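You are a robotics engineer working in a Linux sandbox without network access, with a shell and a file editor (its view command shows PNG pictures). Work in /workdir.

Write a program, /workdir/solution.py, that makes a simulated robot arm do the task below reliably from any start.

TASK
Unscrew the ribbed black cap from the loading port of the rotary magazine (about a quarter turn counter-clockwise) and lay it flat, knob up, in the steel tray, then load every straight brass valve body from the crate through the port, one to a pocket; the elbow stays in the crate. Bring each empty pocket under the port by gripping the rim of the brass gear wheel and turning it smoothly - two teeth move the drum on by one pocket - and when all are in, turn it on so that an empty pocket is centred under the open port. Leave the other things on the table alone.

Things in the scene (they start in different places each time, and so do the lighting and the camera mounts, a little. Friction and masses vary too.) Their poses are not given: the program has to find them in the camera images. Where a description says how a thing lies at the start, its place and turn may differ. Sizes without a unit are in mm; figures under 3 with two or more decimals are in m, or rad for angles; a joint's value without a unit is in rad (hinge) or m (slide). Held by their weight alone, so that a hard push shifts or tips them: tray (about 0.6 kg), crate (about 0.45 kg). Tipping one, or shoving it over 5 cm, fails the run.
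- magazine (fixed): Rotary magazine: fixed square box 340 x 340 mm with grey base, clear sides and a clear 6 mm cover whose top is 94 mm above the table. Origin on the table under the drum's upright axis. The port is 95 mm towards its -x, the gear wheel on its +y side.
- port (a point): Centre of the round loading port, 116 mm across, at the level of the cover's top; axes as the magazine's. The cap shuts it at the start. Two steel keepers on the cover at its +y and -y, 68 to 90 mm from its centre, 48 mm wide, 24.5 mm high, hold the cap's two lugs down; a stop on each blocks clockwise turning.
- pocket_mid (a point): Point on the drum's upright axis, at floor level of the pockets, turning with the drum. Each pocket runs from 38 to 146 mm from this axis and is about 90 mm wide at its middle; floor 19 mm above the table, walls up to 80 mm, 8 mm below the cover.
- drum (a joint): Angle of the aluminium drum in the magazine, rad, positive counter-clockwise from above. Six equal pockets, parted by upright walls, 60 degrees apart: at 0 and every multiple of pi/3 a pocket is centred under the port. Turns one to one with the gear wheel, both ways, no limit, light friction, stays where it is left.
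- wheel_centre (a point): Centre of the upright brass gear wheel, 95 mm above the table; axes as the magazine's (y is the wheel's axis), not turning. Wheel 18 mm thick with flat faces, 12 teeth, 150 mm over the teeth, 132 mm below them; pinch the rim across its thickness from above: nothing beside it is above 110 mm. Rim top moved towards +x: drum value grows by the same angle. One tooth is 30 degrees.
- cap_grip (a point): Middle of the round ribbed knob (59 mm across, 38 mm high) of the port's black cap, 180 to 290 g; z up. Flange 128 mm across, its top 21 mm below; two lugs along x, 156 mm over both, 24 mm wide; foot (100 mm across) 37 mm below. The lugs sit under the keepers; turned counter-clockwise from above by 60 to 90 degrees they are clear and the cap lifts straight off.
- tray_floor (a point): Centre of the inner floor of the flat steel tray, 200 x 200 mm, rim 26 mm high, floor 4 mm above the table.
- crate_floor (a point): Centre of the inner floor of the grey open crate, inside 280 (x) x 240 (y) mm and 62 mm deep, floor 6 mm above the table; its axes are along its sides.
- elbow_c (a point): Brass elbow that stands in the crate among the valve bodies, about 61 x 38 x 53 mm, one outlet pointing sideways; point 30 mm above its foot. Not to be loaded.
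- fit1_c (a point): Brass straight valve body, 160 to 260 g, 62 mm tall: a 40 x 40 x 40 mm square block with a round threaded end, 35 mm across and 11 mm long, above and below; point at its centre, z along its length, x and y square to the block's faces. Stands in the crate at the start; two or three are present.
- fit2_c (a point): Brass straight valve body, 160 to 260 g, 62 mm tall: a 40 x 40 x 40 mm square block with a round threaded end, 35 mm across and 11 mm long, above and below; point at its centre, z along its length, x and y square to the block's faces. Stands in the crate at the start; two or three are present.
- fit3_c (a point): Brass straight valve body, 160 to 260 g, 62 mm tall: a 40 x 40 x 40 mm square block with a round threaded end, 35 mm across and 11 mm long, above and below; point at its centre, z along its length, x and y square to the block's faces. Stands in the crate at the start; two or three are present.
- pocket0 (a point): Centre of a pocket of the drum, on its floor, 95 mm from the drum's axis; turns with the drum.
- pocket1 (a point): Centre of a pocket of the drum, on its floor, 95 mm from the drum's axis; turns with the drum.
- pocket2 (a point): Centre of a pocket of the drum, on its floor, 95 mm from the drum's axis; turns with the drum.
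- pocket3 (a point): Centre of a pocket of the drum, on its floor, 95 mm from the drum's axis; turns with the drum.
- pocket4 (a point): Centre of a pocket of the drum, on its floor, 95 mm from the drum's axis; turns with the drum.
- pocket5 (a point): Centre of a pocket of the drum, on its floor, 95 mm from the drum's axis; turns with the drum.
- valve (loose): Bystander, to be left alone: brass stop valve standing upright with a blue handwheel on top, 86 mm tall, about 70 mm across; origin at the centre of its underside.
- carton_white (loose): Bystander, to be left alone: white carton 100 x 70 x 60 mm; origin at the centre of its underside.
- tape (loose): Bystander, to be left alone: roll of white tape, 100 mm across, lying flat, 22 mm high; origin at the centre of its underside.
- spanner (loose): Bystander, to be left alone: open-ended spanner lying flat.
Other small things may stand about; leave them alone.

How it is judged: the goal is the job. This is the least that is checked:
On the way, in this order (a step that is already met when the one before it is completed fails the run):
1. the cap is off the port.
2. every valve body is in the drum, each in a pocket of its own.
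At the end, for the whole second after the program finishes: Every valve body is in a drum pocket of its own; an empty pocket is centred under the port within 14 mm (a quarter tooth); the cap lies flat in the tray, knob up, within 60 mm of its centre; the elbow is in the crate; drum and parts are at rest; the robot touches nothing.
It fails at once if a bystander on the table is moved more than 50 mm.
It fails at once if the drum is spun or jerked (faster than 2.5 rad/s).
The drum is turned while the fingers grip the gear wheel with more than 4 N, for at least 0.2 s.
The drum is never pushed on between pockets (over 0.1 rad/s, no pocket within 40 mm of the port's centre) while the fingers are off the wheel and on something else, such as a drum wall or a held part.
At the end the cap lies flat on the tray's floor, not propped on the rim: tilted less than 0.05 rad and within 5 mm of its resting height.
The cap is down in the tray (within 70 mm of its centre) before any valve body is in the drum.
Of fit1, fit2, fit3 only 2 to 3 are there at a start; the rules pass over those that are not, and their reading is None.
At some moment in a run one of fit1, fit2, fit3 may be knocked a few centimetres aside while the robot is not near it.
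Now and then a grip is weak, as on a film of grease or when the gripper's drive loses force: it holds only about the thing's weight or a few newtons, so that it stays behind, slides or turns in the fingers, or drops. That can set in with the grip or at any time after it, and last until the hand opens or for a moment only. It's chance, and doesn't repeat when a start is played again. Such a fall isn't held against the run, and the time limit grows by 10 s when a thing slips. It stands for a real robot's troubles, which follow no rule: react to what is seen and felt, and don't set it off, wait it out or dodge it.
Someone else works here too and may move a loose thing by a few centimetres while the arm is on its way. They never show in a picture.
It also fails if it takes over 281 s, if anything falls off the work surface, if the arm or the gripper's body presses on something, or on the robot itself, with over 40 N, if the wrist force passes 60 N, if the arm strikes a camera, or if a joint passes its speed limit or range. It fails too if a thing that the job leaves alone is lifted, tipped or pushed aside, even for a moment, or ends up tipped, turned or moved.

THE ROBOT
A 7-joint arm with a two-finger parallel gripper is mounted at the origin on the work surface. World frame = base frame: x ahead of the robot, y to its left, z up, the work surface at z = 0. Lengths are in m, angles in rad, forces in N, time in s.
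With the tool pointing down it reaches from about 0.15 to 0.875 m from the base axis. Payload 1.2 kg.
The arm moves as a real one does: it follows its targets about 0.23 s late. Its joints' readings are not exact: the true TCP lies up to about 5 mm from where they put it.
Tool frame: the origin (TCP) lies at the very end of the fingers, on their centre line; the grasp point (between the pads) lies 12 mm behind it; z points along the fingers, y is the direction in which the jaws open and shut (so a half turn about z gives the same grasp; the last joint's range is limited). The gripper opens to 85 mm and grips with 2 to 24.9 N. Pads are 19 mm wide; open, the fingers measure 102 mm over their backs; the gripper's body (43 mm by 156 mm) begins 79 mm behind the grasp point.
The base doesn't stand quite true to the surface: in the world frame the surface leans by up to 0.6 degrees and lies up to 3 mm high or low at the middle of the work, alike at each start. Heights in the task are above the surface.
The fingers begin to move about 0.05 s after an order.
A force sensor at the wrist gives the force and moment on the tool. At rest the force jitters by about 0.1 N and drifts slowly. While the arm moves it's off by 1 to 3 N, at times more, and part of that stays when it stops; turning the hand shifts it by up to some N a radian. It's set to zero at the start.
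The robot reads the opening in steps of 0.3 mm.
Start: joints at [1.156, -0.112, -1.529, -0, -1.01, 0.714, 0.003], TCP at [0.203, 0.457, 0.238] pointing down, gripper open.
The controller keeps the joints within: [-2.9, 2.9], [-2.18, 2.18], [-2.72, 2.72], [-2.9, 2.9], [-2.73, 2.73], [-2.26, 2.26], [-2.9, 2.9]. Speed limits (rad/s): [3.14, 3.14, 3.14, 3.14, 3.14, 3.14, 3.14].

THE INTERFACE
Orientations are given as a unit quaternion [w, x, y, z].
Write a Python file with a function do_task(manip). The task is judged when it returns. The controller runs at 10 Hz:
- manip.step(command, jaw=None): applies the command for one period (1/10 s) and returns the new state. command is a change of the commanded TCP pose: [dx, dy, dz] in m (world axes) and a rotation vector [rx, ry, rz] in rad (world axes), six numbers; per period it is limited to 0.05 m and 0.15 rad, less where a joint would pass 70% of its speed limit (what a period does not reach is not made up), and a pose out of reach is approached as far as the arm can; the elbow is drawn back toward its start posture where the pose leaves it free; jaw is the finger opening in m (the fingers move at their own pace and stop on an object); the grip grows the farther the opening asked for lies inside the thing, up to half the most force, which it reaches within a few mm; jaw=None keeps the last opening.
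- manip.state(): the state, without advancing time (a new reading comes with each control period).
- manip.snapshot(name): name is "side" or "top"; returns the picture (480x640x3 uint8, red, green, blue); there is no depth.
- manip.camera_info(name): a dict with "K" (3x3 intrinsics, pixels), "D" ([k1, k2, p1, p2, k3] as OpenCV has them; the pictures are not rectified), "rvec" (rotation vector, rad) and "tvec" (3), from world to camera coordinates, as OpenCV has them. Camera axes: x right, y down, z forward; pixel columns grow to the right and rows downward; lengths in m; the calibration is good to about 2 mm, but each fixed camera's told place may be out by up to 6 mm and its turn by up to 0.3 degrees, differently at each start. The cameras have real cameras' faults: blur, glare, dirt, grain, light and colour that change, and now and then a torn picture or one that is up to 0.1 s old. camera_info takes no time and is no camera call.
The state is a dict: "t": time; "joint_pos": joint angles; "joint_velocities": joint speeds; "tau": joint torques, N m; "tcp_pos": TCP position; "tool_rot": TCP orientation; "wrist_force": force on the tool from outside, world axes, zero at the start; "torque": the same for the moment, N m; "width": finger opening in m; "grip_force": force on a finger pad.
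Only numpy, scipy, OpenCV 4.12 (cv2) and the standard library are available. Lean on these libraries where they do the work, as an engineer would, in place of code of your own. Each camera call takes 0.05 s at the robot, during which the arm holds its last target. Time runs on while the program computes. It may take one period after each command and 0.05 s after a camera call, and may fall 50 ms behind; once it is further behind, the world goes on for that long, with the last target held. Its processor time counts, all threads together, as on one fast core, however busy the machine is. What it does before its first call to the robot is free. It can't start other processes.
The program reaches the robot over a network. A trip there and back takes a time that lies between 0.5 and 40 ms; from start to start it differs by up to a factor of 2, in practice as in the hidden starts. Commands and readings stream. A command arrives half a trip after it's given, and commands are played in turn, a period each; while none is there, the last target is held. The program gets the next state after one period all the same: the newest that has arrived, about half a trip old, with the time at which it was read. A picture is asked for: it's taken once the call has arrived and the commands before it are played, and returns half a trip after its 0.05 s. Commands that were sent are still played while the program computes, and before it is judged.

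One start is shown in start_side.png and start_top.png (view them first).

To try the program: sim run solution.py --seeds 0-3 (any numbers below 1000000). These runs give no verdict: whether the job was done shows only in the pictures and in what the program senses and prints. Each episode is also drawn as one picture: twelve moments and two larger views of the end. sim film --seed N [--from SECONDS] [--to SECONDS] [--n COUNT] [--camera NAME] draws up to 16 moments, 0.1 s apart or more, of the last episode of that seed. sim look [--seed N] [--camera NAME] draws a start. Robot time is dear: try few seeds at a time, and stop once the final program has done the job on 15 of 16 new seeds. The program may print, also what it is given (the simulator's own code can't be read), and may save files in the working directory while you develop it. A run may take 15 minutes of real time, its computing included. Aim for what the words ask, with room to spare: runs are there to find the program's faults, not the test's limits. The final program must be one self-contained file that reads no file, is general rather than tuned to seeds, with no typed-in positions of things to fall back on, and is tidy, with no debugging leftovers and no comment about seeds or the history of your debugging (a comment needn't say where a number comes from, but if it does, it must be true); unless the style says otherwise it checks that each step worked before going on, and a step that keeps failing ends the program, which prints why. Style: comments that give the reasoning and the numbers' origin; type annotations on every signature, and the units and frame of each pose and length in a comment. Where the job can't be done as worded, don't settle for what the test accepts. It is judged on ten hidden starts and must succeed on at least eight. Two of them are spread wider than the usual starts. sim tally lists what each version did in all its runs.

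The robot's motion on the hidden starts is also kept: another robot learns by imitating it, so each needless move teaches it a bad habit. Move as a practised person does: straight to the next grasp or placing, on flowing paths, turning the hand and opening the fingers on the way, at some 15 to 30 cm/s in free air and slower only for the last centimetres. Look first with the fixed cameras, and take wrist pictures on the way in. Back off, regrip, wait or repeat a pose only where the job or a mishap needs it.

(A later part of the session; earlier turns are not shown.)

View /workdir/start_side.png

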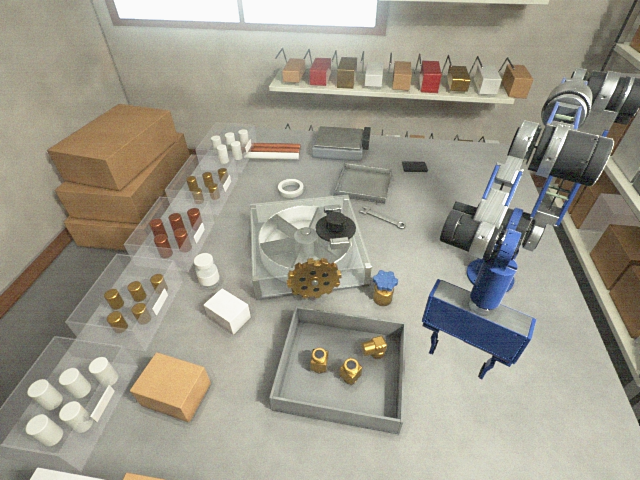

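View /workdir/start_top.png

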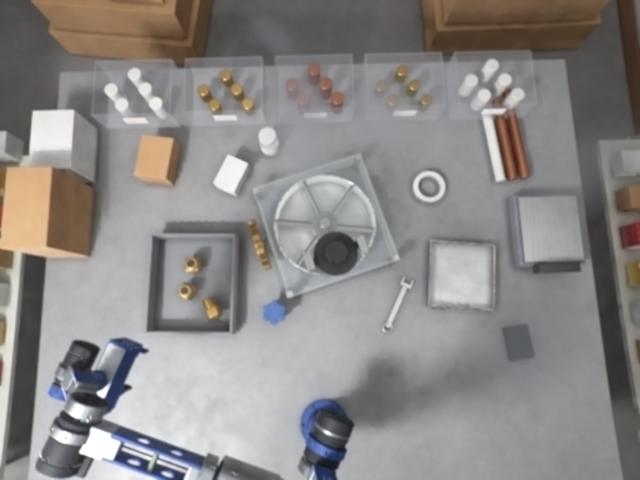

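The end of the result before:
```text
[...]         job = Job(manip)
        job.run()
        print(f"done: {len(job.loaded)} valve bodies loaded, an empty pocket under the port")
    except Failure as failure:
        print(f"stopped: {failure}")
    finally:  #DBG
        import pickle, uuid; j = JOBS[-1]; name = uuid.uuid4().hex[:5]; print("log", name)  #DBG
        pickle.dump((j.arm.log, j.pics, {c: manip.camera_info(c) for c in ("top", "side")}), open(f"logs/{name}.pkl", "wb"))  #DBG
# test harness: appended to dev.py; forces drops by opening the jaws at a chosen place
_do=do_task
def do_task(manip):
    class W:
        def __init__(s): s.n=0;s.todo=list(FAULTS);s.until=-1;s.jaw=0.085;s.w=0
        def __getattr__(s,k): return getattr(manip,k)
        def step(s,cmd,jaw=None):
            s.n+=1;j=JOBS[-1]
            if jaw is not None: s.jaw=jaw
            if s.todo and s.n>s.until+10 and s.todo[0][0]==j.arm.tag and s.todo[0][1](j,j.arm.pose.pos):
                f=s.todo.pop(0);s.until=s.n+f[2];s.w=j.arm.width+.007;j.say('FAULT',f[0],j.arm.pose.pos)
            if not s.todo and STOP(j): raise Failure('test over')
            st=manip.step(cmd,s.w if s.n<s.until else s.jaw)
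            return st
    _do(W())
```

View /workdir/pics/z2.png

```bash
cd /workdir && sed -n 172,216p src/b_vision.py; python3 t12.py | cut -c1-220
```

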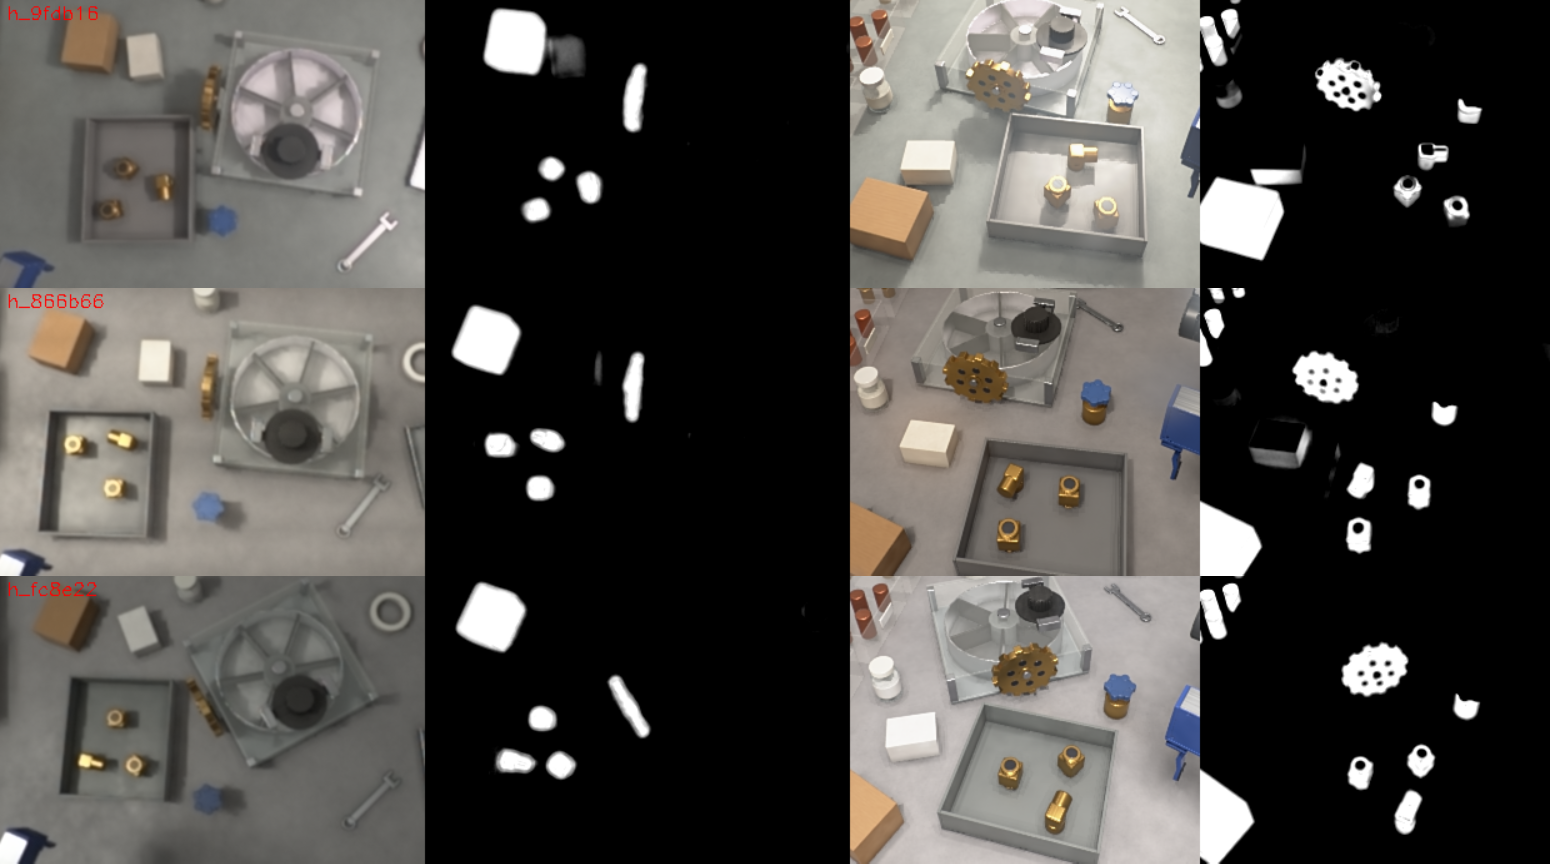

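```text
    def top_score(yaw: float, offsets: Array) -> Array:
        return housing_score(top, frame(yaw), offsets) + wheel_edge_score(top, wheel + offsets, yaw)

    # The housing fixes the yaw; the wheel's holes then give the side view's offset and the drum.
    near, angles = shifts(0.015, 0.005), np.arange(0.0, PITCH, PITCH / 8)
    turns = yaws[i] + np.arange(-0.25, 0.26, 0.025)
    table = np.array([top_score(yaw, near) for yaw in turns])
    i, j = np.unravel_index(table.argmax(), table.shape)
    yaw, top_shift = turns[i], near[j]
    near = shifts(0.02, 0.004)
    table = np.array([wheel_face_score(side, frame(yaw), near, angle)
                      + drum_wall_score(top, frame(yaw), top_shift, angle) / 2 for angle in angles])
    i, j = np.unravel_index((table + housing_score(side, frame(yaw), near) / 2).argmax(), table.shape)

    def both(p: Array) -> float:
        seen_top, seen_side = np.append(p[2:4], 0.0), np.append(p[4:6], 0.0)
        return float(top_score(p[0], seen_top) + drum_wall_score(top, frame(p[0]), seen_top, p[1])
                     + housing_score(side, frame(p[0]), seen_side)
                     + 2 * wheel_face_score(side, frame(p[0]), seen_side, p[1]))

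    best = np.array([yaw, angles[i], *top_shift[:2], *near[j][:2]])
    for _ in range(2):  # a fresh simplex frees the search where six parameters stall it
        best, fit = climb(both, best, [0.015, 0.05] + [0.002] * 4, 110)
    find_magazine.fit = fit  #DBG
    if fit < 4.0:
        raise Failure("the magazine with its cap and gear wheel is not to be seen")
    mean = np.append(best[2:4] + best[4:6], 0.0) / 2
    top.camera.shift += np.append(best[2:4], 0.0) - mean
    side.camera.shift += np.append(best[4:6], 0.0) - mean
    return Frame(frame(best[0]).origin + mean, float(best[0])), float(wrap(best[1], PITCH))


def read_drum(view: View, magazine: Frame, expected: float) -> float | None:
    """The drum angle (rad) within half a pitch of `expected`, or None if it does not show.

    The side view goes by the wheel's holes, the top view by the drum's walls.
    """
    score = wheel_face_score if view.camera.name == "side" else drum_wall_score
    angles = expected + np.arange(-PITCH / 2, PITCH / 2, PITCH / 15)
    start = max(angles, key=lambda angle: score(view, magazine, np.zeros(3), angle))
    best, fit = climb(lambda p: score(view, magazine, np.append(p[1:], 0.0), p[0]),
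                      [start, 0.0, 0.0], [0.03, 0.001, 0.001], 40)
    read_drum.fit = fit  #DBG
    return float(expected + wrap(best[0] - expected, PITCH)) if fit > 0.25 else None

g_0 mag 0.55,-0.11 y0.11 f7.5 sh-2,6 dr 0.6/0.79 -0.2/0.63 s crate ['0.89', '0.85'] tray 0.47,-0.43 0.68 n3 g3 same3 elbow b0.41 v434 E bodies 1.6/268 1.5/312 1.6/285 room28 np4
g_1 mag 0.55,0.03 y-0.06 f7.2 sh4,-0 dr 0.0/0.85 0.4/0.65 s crate ['0.96'] tray 0.41,-0.37 0.78 n3 g3 same3 elbow b0.18 v598 E bodies 1.8/328 1.7/345 1.8/372 room42 np4
g_10 mag 0.58,-0.09 y0.02 f7.3 sh0,-4 dr -0.2/0.73 0.1/0.65 s crate ['0.94'] tray 0.55,-0.38 0.62 n2 g2 same2 elbow b0.41 v436 E bodies 1.6/300 1.7/304 room45 np3
g_11 mag 0.56,-0.12 y0.20 f6.8 sh-7,2 dr -0.6/0.74 -0.1/0.51 s crate ['0.79'] tray 0.52,-0.42 0.60 n3 g3 same3 elbow b0.27 v388 E bodies 1.6/290 1.6/267 1.7/307 room35 np4
g_12 mag 0.55,0.06 y0.34 f7.1 sh-0,1 dr -0.2/0.87 -0.0/0.83 s crate ['0.93', '0.35'] tray 0.48,-0.31 0.84 n2 g2 same2 elbow b0.40 v519 E bodies 1.7/355 1.8/359 room27 np3
g_13 mag 0.55,-0.09 y-0.02 f7.3 sh4,2 dr 0.2/0.84 -0.3/0.64 s crate ['0.86'] tray 0.51,-0.41 0.75 n3 g3 same3 elbow b0.63 v391 E bodies 1.8/326 1.9/295 1.9/315 room30 np4
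g_14 mag 0.62,-0.06 y0.11 f6.4 sh-4,4 dr 0.4/0.67 -0.0/0.72 s crate ['1.02'] tray 0.42,-0.37 0.80 n3 g3 same3 elbow b0.57 v250 E bodies 1.6/324 1.4/294 1.4/164 room35 np4
g_15 mag 0.59,-0.15 y-0.15 f6.4 sh2,0 dr -0.2/0.69 -0.4/0.72 s crate ['0.91'] tray 0.40,-0.45 0.81 n2 g2 same2 elbow b0.48 v397 E bodies 1.8/360 1.9/348 room26 np3
g_2 mag 0.60,-0.05 y-0.07 f7.2 sh-0,-3 dr 0.4/0.81 -0.1/0.74 s crate ['1.10'] tray 0.42,-0.36 0.81 n3 g3 same3 elbow b0.52 v392 E bodies 2.1/335 2.1/345 2.1/335 room53 np4
g_3 mag 0.62,-0.06 y0.44 f7.2 sh0,-1 dr -0.7/0.82 -0.1/0.66 s crate ['1.01'] tray 0.56,-0.45 0.89 n2 g2 same2 elbow b0.37 v521 E bodies 1.5/333 1.7/321 room33 np3
g_4 mag 0.54,-0.09 y0.12 f7.3 sh-3,-2 dr 0.1/0.80 -0.1/0.68 s crate ['0.94', '0.40'] tray 0.58,-0.44 0.71 n2 g2 same2 elbow b0.36 v388 E bodies 1.8/317 1.8/329 room25 np3
g_5 mag 0.58,-0.07 y-0.51 f6.4 sh-0,1 dr -0.4/0.51 0.3/0.74 s crate ['0.83'] tray 0.41,-0.40 0.84 n2 g2 same2 elbow b0.29 v470 E bodies 1.6/338 1.9/338 room36 np3
g_6 mag 0.62,0.01 y0.21 f7.7 sh-2,-1 dr -0.6/0.87 0.1/0.81 s crate ['0.88'] tray 0.49,-0.41 0.59 n2 g2 same2 elbow b0.22 v543 E bodies 1.7/362 1.8/377 room24 np3
g_7 mag 0.59,-0.14 y0.12 f7.1 sh0,-1 dr -0.7/0.84 0.2/0.62 s crate ['1.06'] tray 0.54,-0.45 0.69 n3 g3 same3 elbow b0.30 v462 E bodies 1.8/360 1.8/343 1.9/334 room29 np4
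g_8 mag 0.56,-0.10 y0.30 f7.2 sh1,3 dr -0.2/0.68 -0.1/0.79 s crate ['0.88'] tray 0.56,-0.42 0.65 n2 g2 same2 elbow b0.53 v457 E bodies 1.9/334 1.9/328 room32 np3
g_9 mag 0.60,-0.18 y-0.39 f6.6 sh3,-5 dr -0.3/0.65 0.4/0.55 s crate ['0.90'] tray 0.39,-0.46 0.70 n2 g2 same2 elbow b0.45 v304 E bodies 1.7/290 1.8/244 room50 np3
h_008c45 mag 0.55,0.01 y-0.23 f6.4 sh1,8 dr -0.2/0.74 0.3/0.71 s crate ['1.05'] tray 0.43,-0.34 0.84 n2 g2 same2 elbow b0.32 v231 E bodies 1.5/326 1.4/135 room36 np3
h_0ea15a mag 0.60,-0.06 y0.43 f6.4 sh-2,3 dr 0.0/0.74 0.1/0.62 s crate ['1.00', '0.34'] tray 0.39,-0.36 0.71 n3 g3 same3 elbow b0.21 v495 E bodies 1.7/331 1.8/317 1.9/326 room42 np4
h_2e32cb mag 0.58,-0.11 y-0.34 f7.0 sh0,2 dr -0.4/0.71 0.2/0.66 s crate ['0.87', '0.35'] tray 0.45,-0.47 0.70 n2 g2 same2 elbow b0.48 v499 E bodies 1.8/355 1.8/317 room37 np3
h_2ff25c mag 0.55,-0.06 y-0.19 f7.2 sh5,5 dr 0.6/0.80 0.1/0.79 s crate ['0.80', '0.46'] tray 0.53,-0.38 0.63 n3 g3 same3 elbow b0.57 v350 E bodies 1.8/355 1.9/359 1.8/356 room33 np4
h_370d0d mag 0.53,0.05 y0.16 f6.8 sh-1,-6 dr -0.5/0.65 -0.3/0.82 s crate ['0.90'] tray 0.54,-0.36 0.75 n2 g2 same2 elbow b0.66 v479 E bodies 1.8/322 1.7/297 room31 np3
h_3de55d mag 0.58,0.01 y0.26 f4.8 sh1,-2 dr nan/0.04 -0.0/0.70 t crate ['0.79', '0.31'] tray 0.37,-0.38 0.79 n3 g3 same3 elbow b0.56 v328 E bodies 1.6/163 1.4/80 1.7/131 room40 np4
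h_40af11 mag 0.59,-0.02 y-0.11 f7.0 sh3,-1 dr -0.3/0.82 0.0/0.65 s crate ['1.04'] tray 0.49,-0.33 0.63 n3 g3 same3 elbow b0.33 v480 E bodies 1.9/336 1.9/301 1.8/362 room33 np4
h_4711d5 mag 0.51,-0.10 y-0.04 f5.3 sh2,3 dr nan/0.11 0.1/0.63 t crate ['0.94'] tray 0.53,-0.42 0.66 n3 g3 same3 elbow b0.49 v358 E bodies 1.7/248 1.5/99 1.4/86 room44 np4
h_50d7fa mag 0.55,0.03 y0.05 f6.6 sh1,8 dr -1.0/0.79 0.6/0.55 s crate ['1.06'] tray 0.45,-0.39 0.84 n2 g2 same2 elbow b0.43 v485 E bodies 1.9/369 2.0/378 room40 np3
h_568a51 mag 0.60,-0.09 y0.39 f7.2 sh-4,-2 dr -0.5/0.85 0.1/0.66 s crate ['0.96'] tray 0.46,-0.44 0.82 n2 g2 same2 elbow b0.33 v532 E bodies 1.9/367 1.8/401 room37 np3
h_56c7af mag 0.56,-0.12 y-0.11 f5.8 sh-1,0 dr nan/0.12 -0.1/0.62 t crate ['0.93'] tray 0.40,-0.44 0.76 n3 g3 same3 elbow b0.64 v334 E bodies 1.4/256 1.4/158 1.4/173 room51 np4
h_5b36d1 mag 0.54,0.03 y0.43 f7.7 sh-0,-5 dr -0.2/0.84 0.2/0.82 s crate ['0.87'] tray 0.55,-0.33 0.72 n2 g2 same2 elbow b0.36 v559 E bodies 1.8/348 1.9/317 room41 np3
h_5b72d8 mag 0.60,0.01 y0.32 f7.1 sh-2,2 dr -0.1/0.81 -0.4/0.79 s crate ['0.94', '0.29'] tray 0.53,-0.33 0.60 n3 g3 same3 elbow b0.30 v406 E bodies 1.5/120 1.4/226 1.6/139 room24 np4
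h_5ba68b mag 0.61,0.02 y-0.21 f6.4 sh-2,3 dr -0.6/0.59 0.2/0.67 s crate ['0.90'] tray 0.56,-0.42 0.87 n2 g2 same2 elbow b0.23 v491 E bodies 1.6/328 1.6/315 room38 np3
h_641020 mag 0.51,-0.12 y0.13 f7.1 sh-6,-5 dr 0.2/0.76 -0.1/0.67 s crate ['1.01'] tray 0.54,-0.45 0.62 n2 g2 same2 elbow b0.66 v419 E bodies 1.8/323 1.9/332 room30 np3
h_6717f8 mag 0.53,-0.08 y-0.42 f6.0 sh-6,1 dr 0.4/0.65 0.3/0.78 s crate ['0.91', '0.36'] tray 0.39,-0.38 0.65 n2 g2 same2 elbow b0.43 v425 E bodies 1.8/314 2.0/344 room54 np3
h_692b8b mag 0.51,-0.07 y-0.12 f7.0 sh1,-1 dr -0.8/0.71 0.1/0.73 s crate ['0.93'] tray 0.44,-0.42 0.88 n3 g3 same3 elbow b0.36 v423 E bodies 1.6/300 1.6/301 1.7/323 room40 np4
h_721163 mag 0.58,-0.09 y-0.01 f7.5 sh-2,-4 dr 1.0/0.77 -0.1/0.69 s crate ['0.96', '0.53'] tray 0.50,-0.47 0.79 n2 g2 same2 elbow b0.28 v406 E bodies 1.8/307 1.8/336 room25 np3
h_799dda mag 0.62,-0.02 y0.01 f7.4 sh-1,4 dr -0.3/0.85 -0.0/0.75 s crate ['0.90', '0.42'] tray 0.54,-0.40 0.77 n3 g3 same3 elbow b0.34 v536 E bodies 1.3/383 1.8/333 1.7/385 room30 np4
h_7a250f mag 0.54,0.04 y0.41 f7.2 sh-0,-1 dr -0.0/0.76 -0.1/0.66 s crate ['1.02'] tray 0.55,-0.40 0.72 n3 g3 same3 elbow b0.72 v450 E bodies 1.6/319 1.6/311 1.7/322 room32 np4
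h_7b5504 mag 0.59,-0.07 y0.49 f7.5 sh1,-6 dr -0.2/0.81 0.0/0.77 s crate ['1.00'] tray 0.47,-0.44 0.80 n2 g2 same2 elbow b0.35 v466 E bodies 1.8/350 1.9/338 room36 np3
h_8590ac mag 0.63,-0.05 y0.24 f6.8 sh-4,6 dr -0.9/0.74 0.4/0.72 s crate ['1.01'] tray 0.40,-0.45 0.79 n3 g3 same3 elbow b0.50 v489 E bodies 1.8/302 1.7/297 1.8/319 room31 np4
h_866b66 mag 0.60,-0.06 y-0.13 f7.1 sh3,-1 dr 0.4/0.68 -0.1/0.68 s crate ['0.97'] tray 0.45,-0.44 0.95 n2 g2 same2 elbow b1.20 v364 ? bodies 1.8/323 1.7/341 room47 np3
h_8ab01d mag 0.53,-0.02 y-0.16 f7.0 sh1,0 dr -0.9/0.70 -0.0/0.59 s crate ['0.94', '0.40'] tray 0.46,-0.36 0.82 n2 g2 same2 elbow b0.32 v459 E bodies 1.9/356 1.9/347 room26 np3
h_963067 mag 0.51,-0.09 y0.24 f7.5 sh-3,4 dr -0.6/0.82 -0.0/0.81 s crate ['0.92'] tray 0.49,-0.45 0.81 n2 g2 same2 elbow b0.33 v418 E bodies 1.7/274 1.8/306 room33 np3
data/h_9fdb16.pkl FAIL the crate shows 1 brass parts, not an elbow and two or three bodies[('cratefit', 0.9489864706993103), ('trayfit', 0.861655056476593), ('parts', [(0.58, 100)])]
h_a7e2f2 mag 0.56,-0.08 y0.20 f7.0 sh-0,-0 dr -0.9/0.76 0.0/0.68 s crate ['0.79', '0.35'] tray 0.57,-0.40 0.72 n3 g3 same3 elbow b0.43 v403 E bodies 1.7/291 1.7/300 1.7/307 room21 np4
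h_b04e0b mag 0.52,-0.06 y0.12 f7.8 sh1,4 dr -0.0/0.81 -0.1/0.71 s crate ['0.90'] tray 0.52,-0.37 0.54 n2 g2 same2 elbow b0.31 v413 E bodies 1.9/338 1.9/376 room30 np3
h_b95298 mag 0.60,-0.03 y-0.04 f6.7 sh-10,8 dr -0.2/0.77 0.0/0.77 s crate ['0.90', '0.90'] tray 0.41,-0.33 0.80 n3 g3 same3 elbow b0.43 v434 E bodies 1.3/311 1.4/367 1.5/340 room46 np4
h_c6a6ae mag 0.56,-0.14 y-0.33 f6.9 sh-1,-1 dr 0.2/0.59 -0.1/0.62 s crate ['0.96', '0.45'] tray 0.43,-0.44 0.84 n2 g2 same2 elbow b0.46 v427 E bodies 1.5/286 1.7/305 room34 np3
h_c94824 mag 0.56,0.03 y-0.14 f6.2 sh5,6 dr 0.1/0.46 0.0/0.74 s crate ['1.02'] tray 0.39,-0.29 0.68 n3 g3 same3 elbow b0.28 v375 E bodies 1.4/312 1.5/296 1.4/282 room32 np4
h_d33b72 mag 0.54,-0.10 y-0.01 f7.0 sh-1,-3 dr 0.7/0.79 0.1/0.69 s crate ['1.06'] tray 0.55,-0.46 0.82 n2 g2 same2 elbow b0.52 v397 E bodies 1.8/288 1.7/300 room44 np3
h_e875ce mag 0.55,-0.05 y-0.16 f6.8 sh-0,2 dr -0.3/0.79 0.4/0.55 s crate ['1.17'] tray 0.38,-0.43 0.84 n2 g2 same2 elbow b0.51 v522 E bodies 1.7/337 1.9/326 room40 np3
h_edf0f1 mag 0.55,-0.00 y-0.09 f7.0 sh-2,4 dr -0.7/0.72 0.2/0.73 s crate ['0.92'] tray 0.60,-0.34 0.51 n3 g3 same3 elbow b0.47 v370 E bodies 1.4/260 1.7/310 1.7/299 room30 np4
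h_f1ad3c mag 0.57,0.02 y0.05 f7.0 sh1,-0 dr -0.5/0.74 0.3/0.71 s crate ['0.97'] tray 0.49,-0.32 0.82 n2 g2 same2 elbow b0.22 v475 E bodies 1.7/309 1.7/311 room35 np3
h_f6040e mag 0.60,-0.01 y-0.27 f6.5 sh1,5 dr -0.5/0.67 0.5/0.57 s crate ['0.87'] tray 0.58,-0.42 0.90 n2 g2 same2 elbow b0.28 v470 E bodies 1.8/319 1.8/290 room35 np3
h_f986c4 mag 0.58,0.02 y-0.22 f6.9 sh3,1 dr -0.7/0.66 -0.2/0.84 s crate ['0.93'] tray 0.41,-0.41 0.63 n3 g3 same3 elbow b0.26 v486 E bodies 1.6/333 1.6/291 1.6/309 room34 np4
h_f9b82f mag 0.52,-0.12 y0.38 f7.1 sh1,4 dr 0.0/0.75 -0.1/0.73 s crate ['0.93'] tray 0.57,-0.43 0.68 n2 g2 same2 elbow b0.38 v483 E bodies 1.5/288 1.4/279 room27 np3
h_fc8e22 mag 0.62,-0.03 y0.46 f7.1 sh-1,-1 dr -0.7/0.77 -0.3/0.65 s crate ['0.86'] tray 0.39,-0.47 0.88 n2 g2 same2 elbow b0.95 v462 E bodies 1.7/305 1.8/288 room44 np3
h_feb81b mag 0.61,-0.08 y-0.19 f6.5 sh1,5 dr -0.4/0.61 0.2/0.55 s crate ['0.86'] tray 0.42,-0.43 0.94 n2 g2 same2 elbow b0.43 v448 E bodies 1.8/285 1.7/310 room18 np3
```

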